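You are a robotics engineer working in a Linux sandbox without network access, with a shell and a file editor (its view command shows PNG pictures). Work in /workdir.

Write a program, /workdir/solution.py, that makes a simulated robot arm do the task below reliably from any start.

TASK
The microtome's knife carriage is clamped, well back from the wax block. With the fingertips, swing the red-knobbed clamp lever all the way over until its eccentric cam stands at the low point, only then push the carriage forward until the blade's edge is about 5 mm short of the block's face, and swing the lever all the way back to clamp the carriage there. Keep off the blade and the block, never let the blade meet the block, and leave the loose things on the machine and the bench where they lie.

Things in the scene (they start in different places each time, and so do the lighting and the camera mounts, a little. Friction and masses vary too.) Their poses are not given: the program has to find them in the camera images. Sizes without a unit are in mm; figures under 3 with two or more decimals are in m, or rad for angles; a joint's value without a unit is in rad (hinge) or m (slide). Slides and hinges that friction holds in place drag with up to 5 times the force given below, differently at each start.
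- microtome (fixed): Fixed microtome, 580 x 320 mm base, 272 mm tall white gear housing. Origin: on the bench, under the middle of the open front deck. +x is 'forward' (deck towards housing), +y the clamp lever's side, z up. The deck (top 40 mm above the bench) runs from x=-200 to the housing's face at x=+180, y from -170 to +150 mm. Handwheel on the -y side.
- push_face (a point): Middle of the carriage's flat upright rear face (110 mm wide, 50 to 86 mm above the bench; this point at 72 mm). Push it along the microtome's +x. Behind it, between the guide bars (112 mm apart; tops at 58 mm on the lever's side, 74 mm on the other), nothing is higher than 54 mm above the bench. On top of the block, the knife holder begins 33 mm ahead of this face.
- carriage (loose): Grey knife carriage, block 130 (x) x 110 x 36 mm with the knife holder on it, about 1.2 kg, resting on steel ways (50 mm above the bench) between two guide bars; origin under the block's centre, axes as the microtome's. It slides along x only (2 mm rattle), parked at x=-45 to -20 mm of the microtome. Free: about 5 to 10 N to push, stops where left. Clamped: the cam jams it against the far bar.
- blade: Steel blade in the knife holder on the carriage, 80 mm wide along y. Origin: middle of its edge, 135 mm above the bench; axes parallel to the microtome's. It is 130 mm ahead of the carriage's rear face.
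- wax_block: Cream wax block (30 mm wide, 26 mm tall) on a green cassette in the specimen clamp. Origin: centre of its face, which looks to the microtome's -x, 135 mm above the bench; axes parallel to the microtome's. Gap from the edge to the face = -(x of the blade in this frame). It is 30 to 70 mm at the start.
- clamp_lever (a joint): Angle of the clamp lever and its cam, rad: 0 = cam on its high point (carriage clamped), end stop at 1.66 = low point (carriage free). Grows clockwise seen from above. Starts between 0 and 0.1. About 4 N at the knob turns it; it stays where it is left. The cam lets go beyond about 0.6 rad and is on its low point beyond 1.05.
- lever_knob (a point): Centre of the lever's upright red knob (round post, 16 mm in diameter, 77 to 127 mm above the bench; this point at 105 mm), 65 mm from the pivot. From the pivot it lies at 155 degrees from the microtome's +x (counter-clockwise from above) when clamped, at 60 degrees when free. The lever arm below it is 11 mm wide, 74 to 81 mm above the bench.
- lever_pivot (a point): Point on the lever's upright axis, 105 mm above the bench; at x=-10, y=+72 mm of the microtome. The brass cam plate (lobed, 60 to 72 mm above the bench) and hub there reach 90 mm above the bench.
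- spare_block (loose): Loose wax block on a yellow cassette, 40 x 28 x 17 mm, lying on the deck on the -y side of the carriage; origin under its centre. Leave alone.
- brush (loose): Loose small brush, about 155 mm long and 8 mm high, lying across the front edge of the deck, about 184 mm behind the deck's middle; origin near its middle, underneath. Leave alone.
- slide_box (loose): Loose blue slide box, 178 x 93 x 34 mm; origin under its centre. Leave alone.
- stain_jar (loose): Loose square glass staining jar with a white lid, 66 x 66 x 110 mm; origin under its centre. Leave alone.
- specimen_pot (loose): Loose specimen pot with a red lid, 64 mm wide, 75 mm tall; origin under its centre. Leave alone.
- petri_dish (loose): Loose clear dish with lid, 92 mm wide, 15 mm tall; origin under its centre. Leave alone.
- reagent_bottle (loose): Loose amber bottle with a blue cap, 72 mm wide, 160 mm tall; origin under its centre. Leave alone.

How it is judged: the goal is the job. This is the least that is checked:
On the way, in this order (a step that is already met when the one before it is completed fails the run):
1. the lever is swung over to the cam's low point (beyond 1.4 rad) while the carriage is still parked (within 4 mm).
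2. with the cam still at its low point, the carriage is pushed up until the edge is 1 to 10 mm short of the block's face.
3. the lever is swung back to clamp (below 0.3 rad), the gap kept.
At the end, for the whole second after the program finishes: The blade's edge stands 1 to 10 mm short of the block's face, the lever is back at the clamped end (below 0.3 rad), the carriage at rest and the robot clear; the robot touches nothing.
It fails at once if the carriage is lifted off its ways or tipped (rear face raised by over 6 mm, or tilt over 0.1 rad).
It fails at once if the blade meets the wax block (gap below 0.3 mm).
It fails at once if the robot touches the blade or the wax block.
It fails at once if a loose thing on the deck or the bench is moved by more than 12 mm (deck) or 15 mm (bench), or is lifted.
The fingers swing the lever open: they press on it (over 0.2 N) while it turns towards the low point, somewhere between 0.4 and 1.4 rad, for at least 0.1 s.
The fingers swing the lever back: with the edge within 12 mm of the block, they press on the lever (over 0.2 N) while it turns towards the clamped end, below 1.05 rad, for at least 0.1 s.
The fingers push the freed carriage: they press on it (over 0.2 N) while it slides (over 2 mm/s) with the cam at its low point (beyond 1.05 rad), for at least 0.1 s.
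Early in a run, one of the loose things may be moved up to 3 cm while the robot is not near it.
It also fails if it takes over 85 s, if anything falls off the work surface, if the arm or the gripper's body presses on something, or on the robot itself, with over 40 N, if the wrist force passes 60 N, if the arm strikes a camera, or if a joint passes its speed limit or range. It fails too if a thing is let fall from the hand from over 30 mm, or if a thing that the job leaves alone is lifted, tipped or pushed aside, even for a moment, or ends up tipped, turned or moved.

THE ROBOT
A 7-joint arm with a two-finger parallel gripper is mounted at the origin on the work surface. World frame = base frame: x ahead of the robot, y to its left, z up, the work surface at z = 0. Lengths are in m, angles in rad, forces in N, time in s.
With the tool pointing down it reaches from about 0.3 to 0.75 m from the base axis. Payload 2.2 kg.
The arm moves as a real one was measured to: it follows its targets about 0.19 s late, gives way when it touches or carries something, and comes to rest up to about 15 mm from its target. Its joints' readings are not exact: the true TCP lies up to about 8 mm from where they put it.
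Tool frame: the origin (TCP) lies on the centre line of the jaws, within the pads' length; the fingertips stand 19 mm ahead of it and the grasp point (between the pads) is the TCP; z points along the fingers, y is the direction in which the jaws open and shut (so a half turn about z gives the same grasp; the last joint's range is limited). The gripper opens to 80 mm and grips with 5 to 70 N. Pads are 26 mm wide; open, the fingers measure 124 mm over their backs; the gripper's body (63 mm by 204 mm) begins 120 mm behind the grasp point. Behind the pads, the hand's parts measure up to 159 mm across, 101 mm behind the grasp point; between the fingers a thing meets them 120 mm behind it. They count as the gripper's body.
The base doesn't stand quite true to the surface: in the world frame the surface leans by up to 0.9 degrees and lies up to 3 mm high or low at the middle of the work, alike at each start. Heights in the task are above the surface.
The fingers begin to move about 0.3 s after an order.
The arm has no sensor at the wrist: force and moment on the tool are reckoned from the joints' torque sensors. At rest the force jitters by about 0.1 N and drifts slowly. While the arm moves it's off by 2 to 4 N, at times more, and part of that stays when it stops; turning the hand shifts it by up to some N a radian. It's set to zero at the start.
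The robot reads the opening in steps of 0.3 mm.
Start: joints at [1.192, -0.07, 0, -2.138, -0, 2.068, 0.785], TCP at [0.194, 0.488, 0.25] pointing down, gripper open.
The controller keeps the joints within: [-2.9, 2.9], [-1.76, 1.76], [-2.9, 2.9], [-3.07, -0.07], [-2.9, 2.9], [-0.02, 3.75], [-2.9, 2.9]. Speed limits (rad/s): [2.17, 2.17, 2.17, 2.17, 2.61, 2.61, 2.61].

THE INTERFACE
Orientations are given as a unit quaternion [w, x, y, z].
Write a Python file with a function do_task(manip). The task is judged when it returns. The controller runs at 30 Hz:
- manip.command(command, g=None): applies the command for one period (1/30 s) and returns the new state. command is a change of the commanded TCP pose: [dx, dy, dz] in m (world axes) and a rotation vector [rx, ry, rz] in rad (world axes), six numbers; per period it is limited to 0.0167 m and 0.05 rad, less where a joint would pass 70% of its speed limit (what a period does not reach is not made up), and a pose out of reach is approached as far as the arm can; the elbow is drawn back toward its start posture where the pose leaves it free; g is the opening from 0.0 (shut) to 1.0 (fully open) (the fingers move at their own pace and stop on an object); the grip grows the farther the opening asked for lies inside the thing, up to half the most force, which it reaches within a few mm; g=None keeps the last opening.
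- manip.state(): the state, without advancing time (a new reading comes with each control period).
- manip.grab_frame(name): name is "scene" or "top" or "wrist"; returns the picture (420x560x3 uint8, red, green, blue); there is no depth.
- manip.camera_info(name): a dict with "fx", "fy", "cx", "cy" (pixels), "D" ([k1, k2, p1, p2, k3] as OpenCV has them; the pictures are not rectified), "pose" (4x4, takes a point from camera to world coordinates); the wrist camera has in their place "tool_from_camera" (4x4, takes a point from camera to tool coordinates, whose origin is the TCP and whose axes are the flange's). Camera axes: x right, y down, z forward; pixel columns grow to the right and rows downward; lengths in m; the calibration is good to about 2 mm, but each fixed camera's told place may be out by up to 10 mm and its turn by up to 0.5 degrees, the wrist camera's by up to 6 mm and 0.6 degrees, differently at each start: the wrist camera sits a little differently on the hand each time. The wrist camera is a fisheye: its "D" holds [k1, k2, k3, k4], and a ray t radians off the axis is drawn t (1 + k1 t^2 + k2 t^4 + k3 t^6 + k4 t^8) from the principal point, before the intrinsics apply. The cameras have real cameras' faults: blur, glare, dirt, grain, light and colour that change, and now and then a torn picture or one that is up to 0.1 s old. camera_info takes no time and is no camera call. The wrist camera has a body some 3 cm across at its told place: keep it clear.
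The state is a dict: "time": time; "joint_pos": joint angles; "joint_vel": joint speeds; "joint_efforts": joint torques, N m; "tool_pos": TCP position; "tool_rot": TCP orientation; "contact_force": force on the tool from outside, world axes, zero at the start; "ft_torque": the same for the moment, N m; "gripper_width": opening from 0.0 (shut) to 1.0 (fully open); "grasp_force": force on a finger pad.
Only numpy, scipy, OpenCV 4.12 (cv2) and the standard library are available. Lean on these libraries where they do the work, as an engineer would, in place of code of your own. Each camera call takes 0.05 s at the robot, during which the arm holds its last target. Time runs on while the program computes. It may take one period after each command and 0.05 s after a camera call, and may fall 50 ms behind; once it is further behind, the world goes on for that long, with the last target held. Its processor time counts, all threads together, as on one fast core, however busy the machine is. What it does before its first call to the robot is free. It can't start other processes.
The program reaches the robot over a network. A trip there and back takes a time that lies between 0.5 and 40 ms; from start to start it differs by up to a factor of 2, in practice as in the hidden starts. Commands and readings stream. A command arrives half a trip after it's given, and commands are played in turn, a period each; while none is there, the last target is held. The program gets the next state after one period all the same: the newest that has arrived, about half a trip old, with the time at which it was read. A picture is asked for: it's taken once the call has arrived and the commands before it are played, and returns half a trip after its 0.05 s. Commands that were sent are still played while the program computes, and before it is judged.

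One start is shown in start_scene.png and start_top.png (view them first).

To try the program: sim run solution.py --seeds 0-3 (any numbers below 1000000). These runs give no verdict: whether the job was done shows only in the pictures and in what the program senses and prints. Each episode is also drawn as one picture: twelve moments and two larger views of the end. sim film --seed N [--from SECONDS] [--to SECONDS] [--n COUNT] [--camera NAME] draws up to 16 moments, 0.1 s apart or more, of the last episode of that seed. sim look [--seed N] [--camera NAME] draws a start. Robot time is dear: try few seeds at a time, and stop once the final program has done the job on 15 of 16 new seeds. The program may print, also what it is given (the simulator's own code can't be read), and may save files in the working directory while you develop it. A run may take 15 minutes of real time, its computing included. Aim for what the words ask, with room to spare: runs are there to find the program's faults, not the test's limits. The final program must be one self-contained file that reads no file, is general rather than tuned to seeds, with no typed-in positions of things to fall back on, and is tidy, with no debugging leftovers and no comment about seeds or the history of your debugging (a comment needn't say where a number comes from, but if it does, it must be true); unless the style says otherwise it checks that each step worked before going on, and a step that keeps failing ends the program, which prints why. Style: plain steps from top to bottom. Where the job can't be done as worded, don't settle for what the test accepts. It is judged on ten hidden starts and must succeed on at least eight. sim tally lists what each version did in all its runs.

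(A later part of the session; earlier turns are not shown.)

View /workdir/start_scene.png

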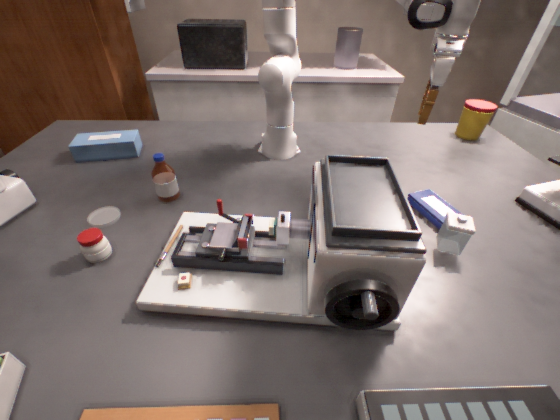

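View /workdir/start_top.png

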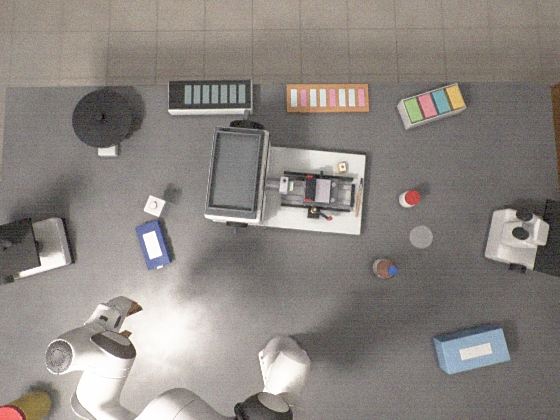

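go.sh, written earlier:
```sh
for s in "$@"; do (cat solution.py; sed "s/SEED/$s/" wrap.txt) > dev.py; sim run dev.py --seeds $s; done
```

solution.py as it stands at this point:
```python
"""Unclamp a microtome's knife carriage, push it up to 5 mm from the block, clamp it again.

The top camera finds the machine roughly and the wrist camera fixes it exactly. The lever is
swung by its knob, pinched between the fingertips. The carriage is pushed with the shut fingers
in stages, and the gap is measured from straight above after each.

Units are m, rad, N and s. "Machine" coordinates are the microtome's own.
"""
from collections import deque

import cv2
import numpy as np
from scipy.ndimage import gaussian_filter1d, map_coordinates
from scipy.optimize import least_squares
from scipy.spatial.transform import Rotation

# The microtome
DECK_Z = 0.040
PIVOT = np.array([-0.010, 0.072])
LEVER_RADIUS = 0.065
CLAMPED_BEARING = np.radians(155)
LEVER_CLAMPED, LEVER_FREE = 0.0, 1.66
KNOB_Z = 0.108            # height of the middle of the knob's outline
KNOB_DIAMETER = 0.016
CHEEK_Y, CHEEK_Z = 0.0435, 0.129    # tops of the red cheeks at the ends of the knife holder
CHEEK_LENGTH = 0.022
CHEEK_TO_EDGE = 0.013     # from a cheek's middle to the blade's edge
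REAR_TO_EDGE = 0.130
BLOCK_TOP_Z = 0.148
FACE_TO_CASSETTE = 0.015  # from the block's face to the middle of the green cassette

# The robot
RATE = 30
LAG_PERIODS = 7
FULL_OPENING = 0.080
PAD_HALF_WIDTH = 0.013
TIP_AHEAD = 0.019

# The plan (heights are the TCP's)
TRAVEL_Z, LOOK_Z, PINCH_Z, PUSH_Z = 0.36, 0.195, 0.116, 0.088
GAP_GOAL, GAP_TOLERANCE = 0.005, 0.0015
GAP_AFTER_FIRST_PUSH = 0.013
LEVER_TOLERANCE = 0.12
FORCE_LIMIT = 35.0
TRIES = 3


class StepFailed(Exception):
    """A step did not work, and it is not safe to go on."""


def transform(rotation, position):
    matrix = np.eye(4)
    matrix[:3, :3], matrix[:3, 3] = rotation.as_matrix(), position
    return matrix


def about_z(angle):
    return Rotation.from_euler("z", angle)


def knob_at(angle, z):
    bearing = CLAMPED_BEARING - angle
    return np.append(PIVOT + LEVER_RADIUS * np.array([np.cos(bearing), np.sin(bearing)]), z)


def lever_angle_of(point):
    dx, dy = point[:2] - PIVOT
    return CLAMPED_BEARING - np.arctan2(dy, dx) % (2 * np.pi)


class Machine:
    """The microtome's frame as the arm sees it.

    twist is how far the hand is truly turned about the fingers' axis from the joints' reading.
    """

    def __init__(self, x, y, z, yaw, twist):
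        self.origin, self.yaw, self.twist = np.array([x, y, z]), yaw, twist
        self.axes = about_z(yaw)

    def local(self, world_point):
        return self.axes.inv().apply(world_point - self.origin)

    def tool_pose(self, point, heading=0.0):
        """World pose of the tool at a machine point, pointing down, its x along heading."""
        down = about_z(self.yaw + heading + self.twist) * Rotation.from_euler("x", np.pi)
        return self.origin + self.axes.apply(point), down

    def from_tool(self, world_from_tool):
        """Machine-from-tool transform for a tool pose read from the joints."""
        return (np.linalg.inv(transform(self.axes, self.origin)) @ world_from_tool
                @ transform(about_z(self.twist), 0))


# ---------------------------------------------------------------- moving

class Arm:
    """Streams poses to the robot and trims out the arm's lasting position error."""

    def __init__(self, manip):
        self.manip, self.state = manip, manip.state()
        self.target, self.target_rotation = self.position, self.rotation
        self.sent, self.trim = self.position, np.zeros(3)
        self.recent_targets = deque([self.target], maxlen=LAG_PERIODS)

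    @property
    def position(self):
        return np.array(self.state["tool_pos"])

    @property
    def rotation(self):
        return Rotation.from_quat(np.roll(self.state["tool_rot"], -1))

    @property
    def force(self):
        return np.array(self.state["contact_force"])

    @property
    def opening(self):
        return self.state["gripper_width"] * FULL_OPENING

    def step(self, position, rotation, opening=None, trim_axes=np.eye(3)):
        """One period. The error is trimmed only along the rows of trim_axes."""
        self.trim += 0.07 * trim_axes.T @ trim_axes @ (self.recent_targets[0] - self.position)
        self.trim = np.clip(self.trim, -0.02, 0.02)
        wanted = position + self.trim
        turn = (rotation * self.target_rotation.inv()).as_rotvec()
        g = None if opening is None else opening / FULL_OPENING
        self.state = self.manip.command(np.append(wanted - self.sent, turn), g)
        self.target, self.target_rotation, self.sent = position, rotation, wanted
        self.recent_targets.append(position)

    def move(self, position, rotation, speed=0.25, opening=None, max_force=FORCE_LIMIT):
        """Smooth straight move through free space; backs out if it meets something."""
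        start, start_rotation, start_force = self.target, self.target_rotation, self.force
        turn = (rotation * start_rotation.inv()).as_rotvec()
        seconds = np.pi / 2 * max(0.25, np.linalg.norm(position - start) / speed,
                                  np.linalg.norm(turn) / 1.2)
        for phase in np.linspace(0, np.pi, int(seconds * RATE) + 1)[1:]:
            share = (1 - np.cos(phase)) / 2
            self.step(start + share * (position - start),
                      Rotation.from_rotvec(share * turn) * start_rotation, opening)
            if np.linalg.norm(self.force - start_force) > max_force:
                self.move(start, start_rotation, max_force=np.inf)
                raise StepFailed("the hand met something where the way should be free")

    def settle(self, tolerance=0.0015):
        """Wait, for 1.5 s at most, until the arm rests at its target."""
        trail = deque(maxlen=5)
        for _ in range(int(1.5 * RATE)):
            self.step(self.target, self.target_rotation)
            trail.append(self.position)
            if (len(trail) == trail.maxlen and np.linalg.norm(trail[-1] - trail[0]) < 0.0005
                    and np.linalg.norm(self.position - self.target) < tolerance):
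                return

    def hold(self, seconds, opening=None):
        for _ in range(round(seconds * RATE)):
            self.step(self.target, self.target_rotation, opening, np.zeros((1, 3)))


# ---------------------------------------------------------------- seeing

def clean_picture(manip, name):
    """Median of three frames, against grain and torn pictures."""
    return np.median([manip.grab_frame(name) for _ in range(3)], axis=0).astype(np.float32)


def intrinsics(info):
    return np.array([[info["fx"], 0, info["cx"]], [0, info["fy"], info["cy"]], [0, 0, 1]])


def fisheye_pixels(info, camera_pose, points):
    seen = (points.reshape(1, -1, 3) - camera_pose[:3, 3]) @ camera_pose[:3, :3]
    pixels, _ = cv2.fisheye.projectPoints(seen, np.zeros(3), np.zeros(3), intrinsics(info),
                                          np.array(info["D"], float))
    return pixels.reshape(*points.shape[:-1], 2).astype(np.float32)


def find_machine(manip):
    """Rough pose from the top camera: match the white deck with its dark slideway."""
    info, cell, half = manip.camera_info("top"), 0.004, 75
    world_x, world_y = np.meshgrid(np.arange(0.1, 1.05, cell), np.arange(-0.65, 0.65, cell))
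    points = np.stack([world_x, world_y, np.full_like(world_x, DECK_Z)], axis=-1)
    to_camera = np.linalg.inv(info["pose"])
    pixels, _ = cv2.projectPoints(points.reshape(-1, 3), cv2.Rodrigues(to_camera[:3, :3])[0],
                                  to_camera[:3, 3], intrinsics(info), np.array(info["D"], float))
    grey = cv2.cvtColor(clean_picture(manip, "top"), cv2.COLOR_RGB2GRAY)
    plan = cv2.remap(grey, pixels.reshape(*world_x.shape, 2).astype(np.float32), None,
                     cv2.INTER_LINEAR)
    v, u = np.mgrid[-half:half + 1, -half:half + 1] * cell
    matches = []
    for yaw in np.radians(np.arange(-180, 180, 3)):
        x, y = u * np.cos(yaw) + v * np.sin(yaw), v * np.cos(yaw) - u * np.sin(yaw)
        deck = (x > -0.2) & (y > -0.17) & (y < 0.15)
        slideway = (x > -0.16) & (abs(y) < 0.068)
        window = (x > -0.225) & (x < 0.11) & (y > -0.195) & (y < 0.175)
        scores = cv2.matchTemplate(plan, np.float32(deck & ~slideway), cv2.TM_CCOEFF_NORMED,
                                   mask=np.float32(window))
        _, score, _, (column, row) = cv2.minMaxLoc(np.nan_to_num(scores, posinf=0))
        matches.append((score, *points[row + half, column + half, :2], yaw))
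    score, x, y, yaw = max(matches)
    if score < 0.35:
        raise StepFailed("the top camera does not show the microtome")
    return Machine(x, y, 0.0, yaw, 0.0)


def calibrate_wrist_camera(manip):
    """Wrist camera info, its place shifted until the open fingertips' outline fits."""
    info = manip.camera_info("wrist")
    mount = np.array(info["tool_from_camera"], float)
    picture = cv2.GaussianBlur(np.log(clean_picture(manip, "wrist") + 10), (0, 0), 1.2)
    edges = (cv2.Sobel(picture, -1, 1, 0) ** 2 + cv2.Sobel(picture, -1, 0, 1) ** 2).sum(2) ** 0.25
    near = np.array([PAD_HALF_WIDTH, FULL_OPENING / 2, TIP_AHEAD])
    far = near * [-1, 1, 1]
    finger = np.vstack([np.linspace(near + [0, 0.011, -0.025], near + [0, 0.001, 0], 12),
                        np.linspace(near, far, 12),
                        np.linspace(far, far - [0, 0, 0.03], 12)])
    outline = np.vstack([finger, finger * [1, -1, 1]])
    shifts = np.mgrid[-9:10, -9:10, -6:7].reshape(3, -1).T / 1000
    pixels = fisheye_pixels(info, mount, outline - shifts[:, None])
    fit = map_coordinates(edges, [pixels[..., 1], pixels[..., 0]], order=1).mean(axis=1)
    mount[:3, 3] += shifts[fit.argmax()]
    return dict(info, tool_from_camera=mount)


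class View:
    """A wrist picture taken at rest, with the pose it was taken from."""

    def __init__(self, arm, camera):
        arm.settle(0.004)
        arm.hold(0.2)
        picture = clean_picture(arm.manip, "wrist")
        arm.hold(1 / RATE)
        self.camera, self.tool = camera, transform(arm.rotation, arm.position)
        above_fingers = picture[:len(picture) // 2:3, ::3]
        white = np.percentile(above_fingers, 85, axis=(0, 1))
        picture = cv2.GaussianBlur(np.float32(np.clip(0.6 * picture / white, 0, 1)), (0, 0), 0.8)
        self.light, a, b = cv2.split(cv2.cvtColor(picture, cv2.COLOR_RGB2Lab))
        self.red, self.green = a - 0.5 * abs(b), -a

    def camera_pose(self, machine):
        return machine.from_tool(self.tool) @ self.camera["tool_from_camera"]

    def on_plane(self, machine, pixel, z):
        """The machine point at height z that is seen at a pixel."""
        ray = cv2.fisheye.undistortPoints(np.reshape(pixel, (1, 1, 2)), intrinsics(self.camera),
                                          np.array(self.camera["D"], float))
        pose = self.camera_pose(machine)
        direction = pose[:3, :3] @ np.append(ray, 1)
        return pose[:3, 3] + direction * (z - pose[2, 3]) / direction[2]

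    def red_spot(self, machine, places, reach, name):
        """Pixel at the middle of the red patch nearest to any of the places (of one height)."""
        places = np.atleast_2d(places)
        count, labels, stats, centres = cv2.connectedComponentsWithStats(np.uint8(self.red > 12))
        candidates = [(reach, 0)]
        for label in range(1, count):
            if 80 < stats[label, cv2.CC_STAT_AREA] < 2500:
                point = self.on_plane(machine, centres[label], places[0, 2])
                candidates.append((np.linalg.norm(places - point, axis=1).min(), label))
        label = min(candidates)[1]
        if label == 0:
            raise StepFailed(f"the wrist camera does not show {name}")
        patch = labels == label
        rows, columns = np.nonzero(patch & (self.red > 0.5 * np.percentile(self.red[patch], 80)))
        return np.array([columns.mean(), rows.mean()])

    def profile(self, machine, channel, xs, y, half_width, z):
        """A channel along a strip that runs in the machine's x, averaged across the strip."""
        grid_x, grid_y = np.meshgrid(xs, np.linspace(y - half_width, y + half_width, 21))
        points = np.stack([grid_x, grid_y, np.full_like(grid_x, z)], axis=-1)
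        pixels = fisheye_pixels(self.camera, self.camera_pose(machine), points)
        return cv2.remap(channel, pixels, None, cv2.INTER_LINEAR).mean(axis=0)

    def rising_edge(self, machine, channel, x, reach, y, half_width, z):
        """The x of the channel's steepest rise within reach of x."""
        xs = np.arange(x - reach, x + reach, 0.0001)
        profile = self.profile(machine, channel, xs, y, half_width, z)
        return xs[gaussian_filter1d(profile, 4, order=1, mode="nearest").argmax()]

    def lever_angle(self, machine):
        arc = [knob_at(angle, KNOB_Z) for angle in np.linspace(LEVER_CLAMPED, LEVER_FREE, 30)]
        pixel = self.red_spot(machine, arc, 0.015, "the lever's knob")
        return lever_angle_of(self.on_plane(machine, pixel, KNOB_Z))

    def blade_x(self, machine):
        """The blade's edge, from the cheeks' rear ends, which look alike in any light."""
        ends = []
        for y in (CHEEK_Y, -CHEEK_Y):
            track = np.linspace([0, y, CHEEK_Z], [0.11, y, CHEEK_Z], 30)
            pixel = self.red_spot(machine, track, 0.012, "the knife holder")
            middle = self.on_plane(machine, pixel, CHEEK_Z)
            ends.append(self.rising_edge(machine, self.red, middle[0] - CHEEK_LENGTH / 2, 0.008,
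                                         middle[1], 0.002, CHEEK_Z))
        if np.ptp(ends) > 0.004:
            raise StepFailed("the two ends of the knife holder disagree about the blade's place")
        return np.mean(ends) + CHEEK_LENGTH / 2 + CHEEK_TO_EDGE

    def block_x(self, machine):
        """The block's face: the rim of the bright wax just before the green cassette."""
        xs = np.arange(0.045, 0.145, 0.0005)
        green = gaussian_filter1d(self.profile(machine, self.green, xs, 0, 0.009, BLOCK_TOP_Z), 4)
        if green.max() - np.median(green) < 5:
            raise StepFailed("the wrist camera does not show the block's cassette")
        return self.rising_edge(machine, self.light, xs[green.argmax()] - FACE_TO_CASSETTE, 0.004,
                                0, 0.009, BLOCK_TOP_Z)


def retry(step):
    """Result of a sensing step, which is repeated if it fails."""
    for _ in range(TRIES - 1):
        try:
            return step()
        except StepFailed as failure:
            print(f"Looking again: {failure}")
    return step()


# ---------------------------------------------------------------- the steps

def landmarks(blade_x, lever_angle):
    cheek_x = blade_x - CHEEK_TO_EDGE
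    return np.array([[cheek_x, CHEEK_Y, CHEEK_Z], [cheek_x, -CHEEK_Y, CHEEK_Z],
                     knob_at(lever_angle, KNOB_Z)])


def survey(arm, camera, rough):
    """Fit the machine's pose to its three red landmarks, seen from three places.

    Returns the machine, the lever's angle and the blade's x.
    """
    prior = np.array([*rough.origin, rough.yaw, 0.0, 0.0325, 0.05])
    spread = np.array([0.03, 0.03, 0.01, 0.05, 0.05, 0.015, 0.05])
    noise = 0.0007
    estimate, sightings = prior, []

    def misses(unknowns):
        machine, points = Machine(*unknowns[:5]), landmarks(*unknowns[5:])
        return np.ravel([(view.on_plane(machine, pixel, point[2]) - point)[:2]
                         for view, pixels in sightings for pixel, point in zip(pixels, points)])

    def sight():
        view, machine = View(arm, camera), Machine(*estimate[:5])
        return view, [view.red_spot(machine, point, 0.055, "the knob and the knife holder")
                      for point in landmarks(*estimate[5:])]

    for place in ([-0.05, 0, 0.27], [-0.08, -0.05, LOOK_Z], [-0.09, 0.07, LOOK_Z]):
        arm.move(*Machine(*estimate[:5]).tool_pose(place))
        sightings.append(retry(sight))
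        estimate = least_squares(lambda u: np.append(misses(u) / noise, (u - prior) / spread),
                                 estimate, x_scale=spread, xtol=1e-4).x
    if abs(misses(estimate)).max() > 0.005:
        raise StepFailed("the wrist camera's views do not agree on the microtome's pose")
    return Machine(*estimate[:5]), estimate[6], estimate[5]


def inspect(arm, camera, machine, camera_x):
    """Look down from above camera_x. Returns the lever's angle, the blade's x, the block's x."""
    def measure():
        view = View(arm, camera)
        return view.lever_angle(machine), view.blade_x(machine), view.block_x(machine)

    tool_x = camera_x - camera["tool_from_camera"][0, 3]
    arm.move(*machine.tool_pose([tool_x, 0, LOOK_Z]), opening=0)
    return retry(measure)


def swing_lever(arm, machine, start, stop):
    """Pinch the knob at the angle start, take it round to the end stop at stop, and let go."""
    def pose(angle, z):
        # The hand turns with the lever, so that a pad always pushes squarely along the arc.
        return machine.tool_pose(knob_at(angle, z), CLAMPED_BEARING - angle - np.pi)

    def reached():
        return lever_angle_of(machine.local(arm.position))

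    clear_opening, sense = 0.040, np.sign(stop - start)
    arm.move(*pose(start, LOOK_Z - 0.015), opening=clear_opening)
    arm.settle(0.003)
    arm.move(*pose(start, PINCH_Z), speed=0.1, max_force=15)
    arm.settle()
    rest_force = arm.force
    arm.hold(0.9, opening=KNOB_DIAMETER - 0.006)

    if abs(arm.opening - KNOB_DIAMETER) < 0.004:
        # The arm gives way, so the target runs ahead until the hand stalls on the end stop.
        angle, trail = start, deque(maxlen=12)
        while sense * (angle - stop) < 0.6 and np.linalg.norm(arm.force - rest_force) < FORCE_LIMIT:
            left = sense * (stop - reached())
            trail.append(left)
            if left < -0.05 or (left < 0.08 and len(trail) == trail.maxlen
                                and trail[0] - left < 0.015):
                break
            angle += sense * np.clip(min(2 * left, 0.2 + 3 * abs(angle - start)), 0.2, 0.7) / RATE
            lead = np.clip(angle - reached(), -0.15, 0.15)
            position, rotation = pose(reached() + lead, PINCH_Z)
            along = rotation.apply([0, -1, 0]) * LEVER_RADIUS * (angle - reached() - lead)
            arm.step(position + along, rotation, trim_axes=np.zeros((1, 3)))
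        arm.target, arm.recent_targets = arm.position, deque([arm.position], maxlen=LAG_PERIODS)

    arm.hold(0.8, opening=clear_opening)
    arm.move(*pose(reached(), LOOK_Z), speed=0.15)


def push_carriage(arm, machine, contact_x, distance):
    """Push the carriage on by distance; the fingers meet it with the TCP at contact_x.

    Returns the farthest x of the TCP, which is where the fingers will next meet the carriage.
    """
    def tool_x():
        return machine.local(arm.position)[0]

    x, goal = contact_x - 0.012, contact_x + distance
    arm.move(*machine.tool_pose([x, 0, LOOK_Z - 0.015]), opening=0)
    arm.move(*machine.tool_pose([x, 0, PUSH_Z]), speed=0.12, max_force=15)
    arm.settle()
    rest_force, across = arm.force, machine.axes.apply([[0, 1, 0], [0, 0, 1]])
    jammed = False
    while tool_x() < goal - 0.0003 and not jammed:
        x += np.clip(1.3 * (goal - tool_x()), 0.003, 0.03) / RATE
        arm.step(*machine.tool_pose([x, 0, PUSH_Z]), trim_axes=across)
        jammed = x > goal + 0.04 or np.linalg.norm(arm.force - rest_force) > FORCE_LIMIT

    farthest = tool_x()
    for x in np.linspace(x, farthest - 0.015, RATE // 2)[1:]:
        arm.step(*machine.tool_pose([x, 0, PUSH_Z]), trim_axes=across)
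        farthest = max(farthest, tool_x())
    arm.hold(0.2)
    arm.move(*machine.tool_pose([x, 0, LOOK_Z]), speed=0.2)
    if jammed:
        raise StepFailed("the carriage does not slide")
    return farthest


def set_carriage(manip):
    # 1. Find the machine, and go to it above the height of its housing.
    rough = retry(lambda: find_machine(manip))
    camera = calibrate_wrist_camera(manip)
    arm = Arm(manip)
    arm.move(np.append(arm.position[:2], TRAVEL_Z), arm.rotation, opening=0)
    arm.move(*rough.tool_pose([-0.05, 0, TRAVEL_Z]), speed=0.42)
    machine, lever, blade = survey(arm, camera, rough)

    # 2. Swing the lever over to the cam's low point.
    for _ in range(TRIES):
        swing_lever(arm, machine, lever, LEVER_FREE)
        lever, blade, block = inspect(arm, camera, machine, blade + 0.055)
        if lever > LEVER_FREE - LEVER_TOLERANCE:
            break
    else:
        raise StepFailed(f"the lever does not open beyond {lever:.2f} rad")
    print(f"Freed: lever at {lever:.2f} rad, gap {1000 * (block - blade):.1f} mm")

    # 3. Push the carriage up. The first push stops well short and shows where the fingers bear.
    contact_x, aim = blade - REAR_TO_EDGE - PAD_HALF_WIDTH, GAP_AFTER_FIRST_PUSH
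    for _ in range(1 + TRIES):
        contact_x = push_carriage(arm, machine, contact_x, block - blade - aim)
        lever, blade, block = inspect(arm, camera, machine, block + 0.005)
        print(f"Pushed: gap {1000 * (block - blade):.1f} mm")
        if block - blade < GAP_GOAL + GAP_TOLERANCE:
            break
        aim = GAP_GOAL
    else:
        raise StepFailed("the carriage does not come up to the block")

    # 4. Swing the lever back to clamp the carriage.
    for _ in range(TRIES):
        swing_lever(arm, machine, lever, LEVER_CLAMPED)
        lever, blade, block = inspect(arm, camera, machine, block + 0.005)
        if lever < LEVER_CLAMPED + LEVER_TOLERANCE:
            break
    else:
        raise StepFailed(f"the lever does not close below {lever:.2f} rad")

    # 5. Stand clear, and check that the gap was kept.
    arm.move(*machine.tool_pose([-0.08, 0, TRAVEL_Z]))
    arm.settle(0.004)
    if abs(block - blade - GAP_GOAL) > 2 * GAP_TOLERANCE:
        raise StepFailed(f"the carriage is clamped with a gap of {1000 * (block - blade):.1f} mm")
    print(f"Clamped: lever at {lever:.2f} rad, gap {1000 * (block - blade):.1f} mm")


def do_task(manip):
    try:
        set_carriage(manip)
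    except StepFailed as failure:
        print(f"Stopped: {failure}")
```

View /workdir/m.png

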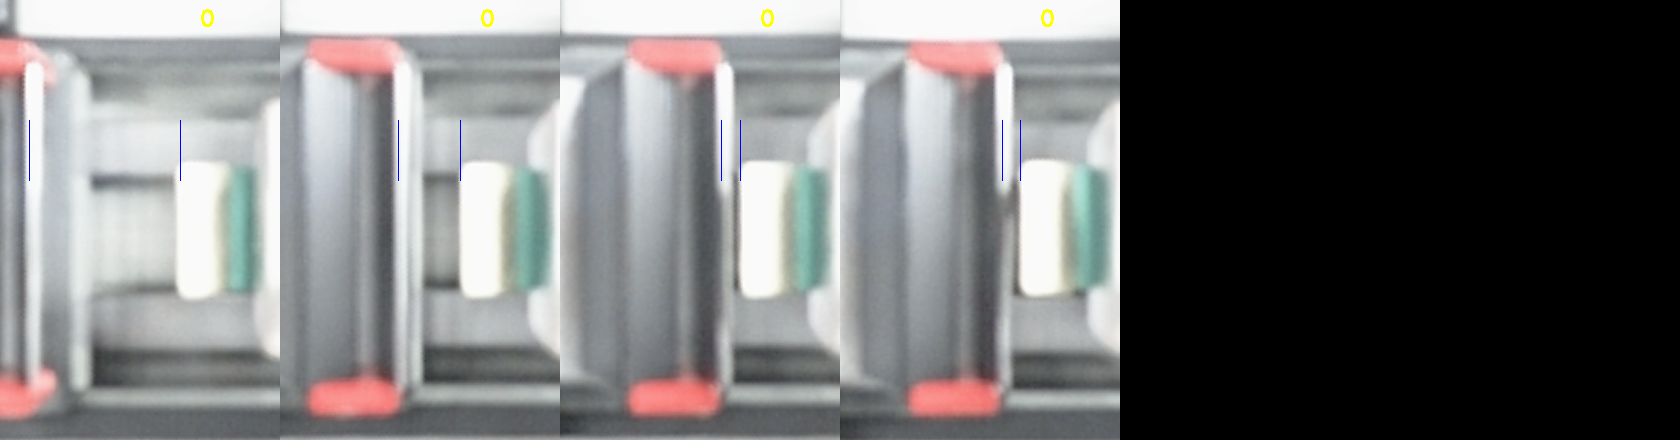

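```bash
cd /workdir; cat > ed.py <<'E'
s=open('solution.py').read()
def R(a,b):
    global s
    assert s.count(a)==1,a
    s=s.replace(a,b)
R("LAG_PERIODS = 7\n","MAX_STEP = 0.016\n")
R("        self.recent_targets = deque([self.target], maxlen=LAG_PERIODS)\n","")
R(s[s.index("    def step(self"):s.index("    def move(self")],'''    def step(self, position, rotation, opening=None, trim_axes=()):
        """One control period. The position error is trimmed along trim_axes only."""
        for axis in trim_axes:
            self.trim += 0.1 * axis * (axis @ (position - self.position))
        self.trim = np.clip(self.trim, -0.02, 0.02)
        shift = position + self.trim - self.sent
        shift *= MAX_STEP / max(MAX_STEP, np.linalg.norm(shift))
        turn = (rotation * self.target_rotation.inv()).as_rotvec()
        g = None if opening is None else opening / FULL_OPENING
        self.state = self.manip.command(np.append(shift, turn), g)
        self.target, self.target_rotation, self.sent = position, rotation, self.sent + shift

''')
R('''        for _ in range(int(1.5 * RATE)):
            self.step(self.target, self.target_rotation)
''','''        self.hold(0.25)
        for _ in range(int(1.5 * RATE)):
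            self.step(self.target, self.target_rotation, trim_axes=np.eye(3))
''')
R('"""Wait, for 1.5 s at most, until the arm rests at its target."""','"""Let the arm catch up, then trim, for 1.5 s at most, until it rests at its target."""')
R("opening, np.zeros((1, 3)))","opening)")
R('''    arm.hold(0.9, opening=KNOB_DIAMETER - 0.006)

    if abs(arm.opening - KNOB_DIAMETER) < 0.004:''','''    arm.hold(0.8, opening=0.4 * KNOB_DIAMETER)

    if 0.6 * KNOB_DIAMETER < arm.opening < 1.3 * KNOB_DIAMETER:''')
R("(angle - stop) < 0.6","(angle - stop) < 1.3")
R("np.clip(min(2 * left, 0.2 + 3 * abs(angle - start)), 0.2, 0.7)","np.clip(2 * left, 0.25, 0.7)")
R('''            lead = np.clip(''','''            # A long lead is laid along the tangent, so as not to pull towards the pivot.
            lead = np.clip(''')
R('''rotation, trim_axes=np.zeros((1, 3)))
        arm.target, arm.recent_targets = arm.position, deque([arm.position], maxlen=LAG_PERIODS)
''','''rotation)
        # Take the strain off before letting go.
        arm.move(arm.position, arm.rotation, speed=0.15, max_force=np.inf)
''')
R("arm.hold(0.8, opening=clear_opening)","arm.hold(0.7, opening=clear_opening)")
R('''from the cheeks' rear ends, which look alike in any light."""
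        ends = []''','''from the middles of the cheeks, which glare does not shift."""
        middles = []''')
R(s[s.index("            middle = self.on_plane"):s.index("    def block_x")],'''            x, centre_y, _ = self.on_plane(machine, pixel, CHEEK_Z)
            outer_half = (centre_y + 0.0015 * np.sign(y), 0.0015, CHEEK_Z)
            rear = self.rising_edge(machine, self.red, x - CHEEK_LENGTH / 2, 0.006, *outer_half)
            front = self.rising_edge(machine, -self.red, x + CHEEK_LENGTH / 2, 0.006, *outer_half)
            middles.append((rear + front) / 2)
        if np.ptp(middles) > 0.006:
            raise StepFailed("the two ends of the knife holder disagree about the blade's place")
        return np.mean(middles) + CHEEK_TO_EDGE

''')
R('''        lever, blade, block = inspect(arm, camera, machine, block + 0.005)
        print''','''        _, blade, block = inspect(arm, camera, machine, block)
        print''')
R("block + 0.005","block")
R("LEVER_TOLERANCE = 0.12","LEVER_TOLERANCE = 0.15")
open('solution.py','w').write(s)
E
python3 ed.py; bash go.sh 1 2 3
```

```text
seed 1: ran (64.28 s, 1.17 s of it while the program computed)
  peaks (forces smoothed over 0.04 s; joint_speed as a share of its limit): {'wrist_N': 16.75, 'joint_speed': 0.46}
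  printed:
      rough [ 0.596 -0.038  0.   ] 1.728 cam [ 0.0865  0.0097 -0.1642]
      4.8-12.3 survey [] [0.6055, -0.0689, -0.0008, 1.7486, 0.0384, 0.0805, 0.0297]
      12.3-22.1 swing_lever [0.0805, 1.66] None
      22.1-26.2 inspect [0.0847] [1.6389, 0.0285, 0.0919]
    Freed: lever at 1.64 rad, gap 63.4 mm
      26.2-35.1 push_carriage [-0.1145, 0.0504] -0.0639
      35.1-37.0 inspect [0.0919] [1.6383, 0.0753, 0.0917]
    Pushed: gap 16.4 mm
      37.0-44.5 push_carriage [-0.0639, 0.0114] -0.0524
      44.5-46.6 inspect [0.0917] [1.6259, 0.0867, 0.0916]
    Pushed: gap 4.9 mm
      46.6-58.8 swing_lever [1.6389, 0.0] None
      58.8-61.1 inspect [0.0916] [-0.0067, 0.0875, 0.0917]
    Clamped: lever at -0.01 rad, gap 4.2 mm
seed 1 drawn, picture: /workdir/pics/film_7_1.png
1 run
seed 2: ran (65.68 s, 1.16 s of it while the program computed)
  peaks (forces smoothed over 0.04 s; joint_speed as a share of its limit): {'wrist_N': 13.13, 'joint_speed': 0.47}
  printed:
      rough [ 0.6   -0.154  0.   ] 1.414 cam [ 0.0895  0.0048 -0.1662]
      5.2-12.8 survey [] [0.5906, -0.1631, -0.0017, 1.4232, 0.0359, 0.028, 0.0346]
      12.8-22.4 swing_lever [0.028, 1.66] None
      22.4-26.0 inspect [0.0896] [1.6616, 0.0341, 0.0806]
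    Freed: lever at 1.66 rad, gap 46.5 mm
      26.0-34.3 push_carriage [-0.1089, 0.0335] -0.0753
      34.3-36.5 inspect [0.0806] [1.6485, 0.065, 0.0795]
    Pushed: gap 14.5 mm
      36.5-44.1 push_carriage [-0.0753, 0.0095] -0.0658
      44.1-46.4 inspect [0.0795] [1.6617, 0.0751, 0.0802]
    Pushed: gap 5.1 mm
      46.4-60.2 swing_lever [1.6616, 0.0] None
      60.2-62.6 inspect [0.0802] [-0.0076, 0.0753, 0.0802]
    Clamped: lever at -0.01 rad, gap 4.9 mm
seed 2 drawn, picture: /workdir/pics/film_8_2.png
1 run
seed 3: ran (64.93 s, 1.15 s of it while the program computed)
  peaks (forces smoothed over 0.04 s; joint_speed as a share of its limit): {'wrist_N': 15.03, 'joint_speed': 0.45}
  printed:
      rough [ 0.58 -0.17  0.  ] 1.623 cam [ 0.0845  0.0057 -0.1632]
      5.2-12.9 survey [] [0.5785, -0.1744, -0.0029, 1.6086, 0.0364, 0.0803, 0.0235]
      12.9-22.6 swing_lever [0.0803, 1.66] None
      22.6-26.5 inspect [0.0785] [1.6873, 0.022, 0.0878]
    Freed: lever at 1.69 rad, gap 65.8 mm
      26.5-35.0 push_carriage [-0.121, 0.0528] -0.068
      35.0-36.8 inspect [0.0878] [1.6816, 0.0717, 0.0893]
    Pushed: gap 17.6 mm
      36.8-44.5 push_carriage [-0.068, 0.0126] -0.0553
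      44.5-46.5 inspect [0.0893] [1.6818, 0.0846, 0.0895]
    Pushed: gap 4.9 mm
      46.5-58.9 swing_lever [1.6873, 0.0] None
      58.9-61.1 inspect [0.0895] [-0.0217, 0.0852, 0.0898]
    Clamped: lever at -0.02 rad, gap 4.6 mm
seed 3 drawn, picture: /workdir/pics/film_9_3.png
1 run
```

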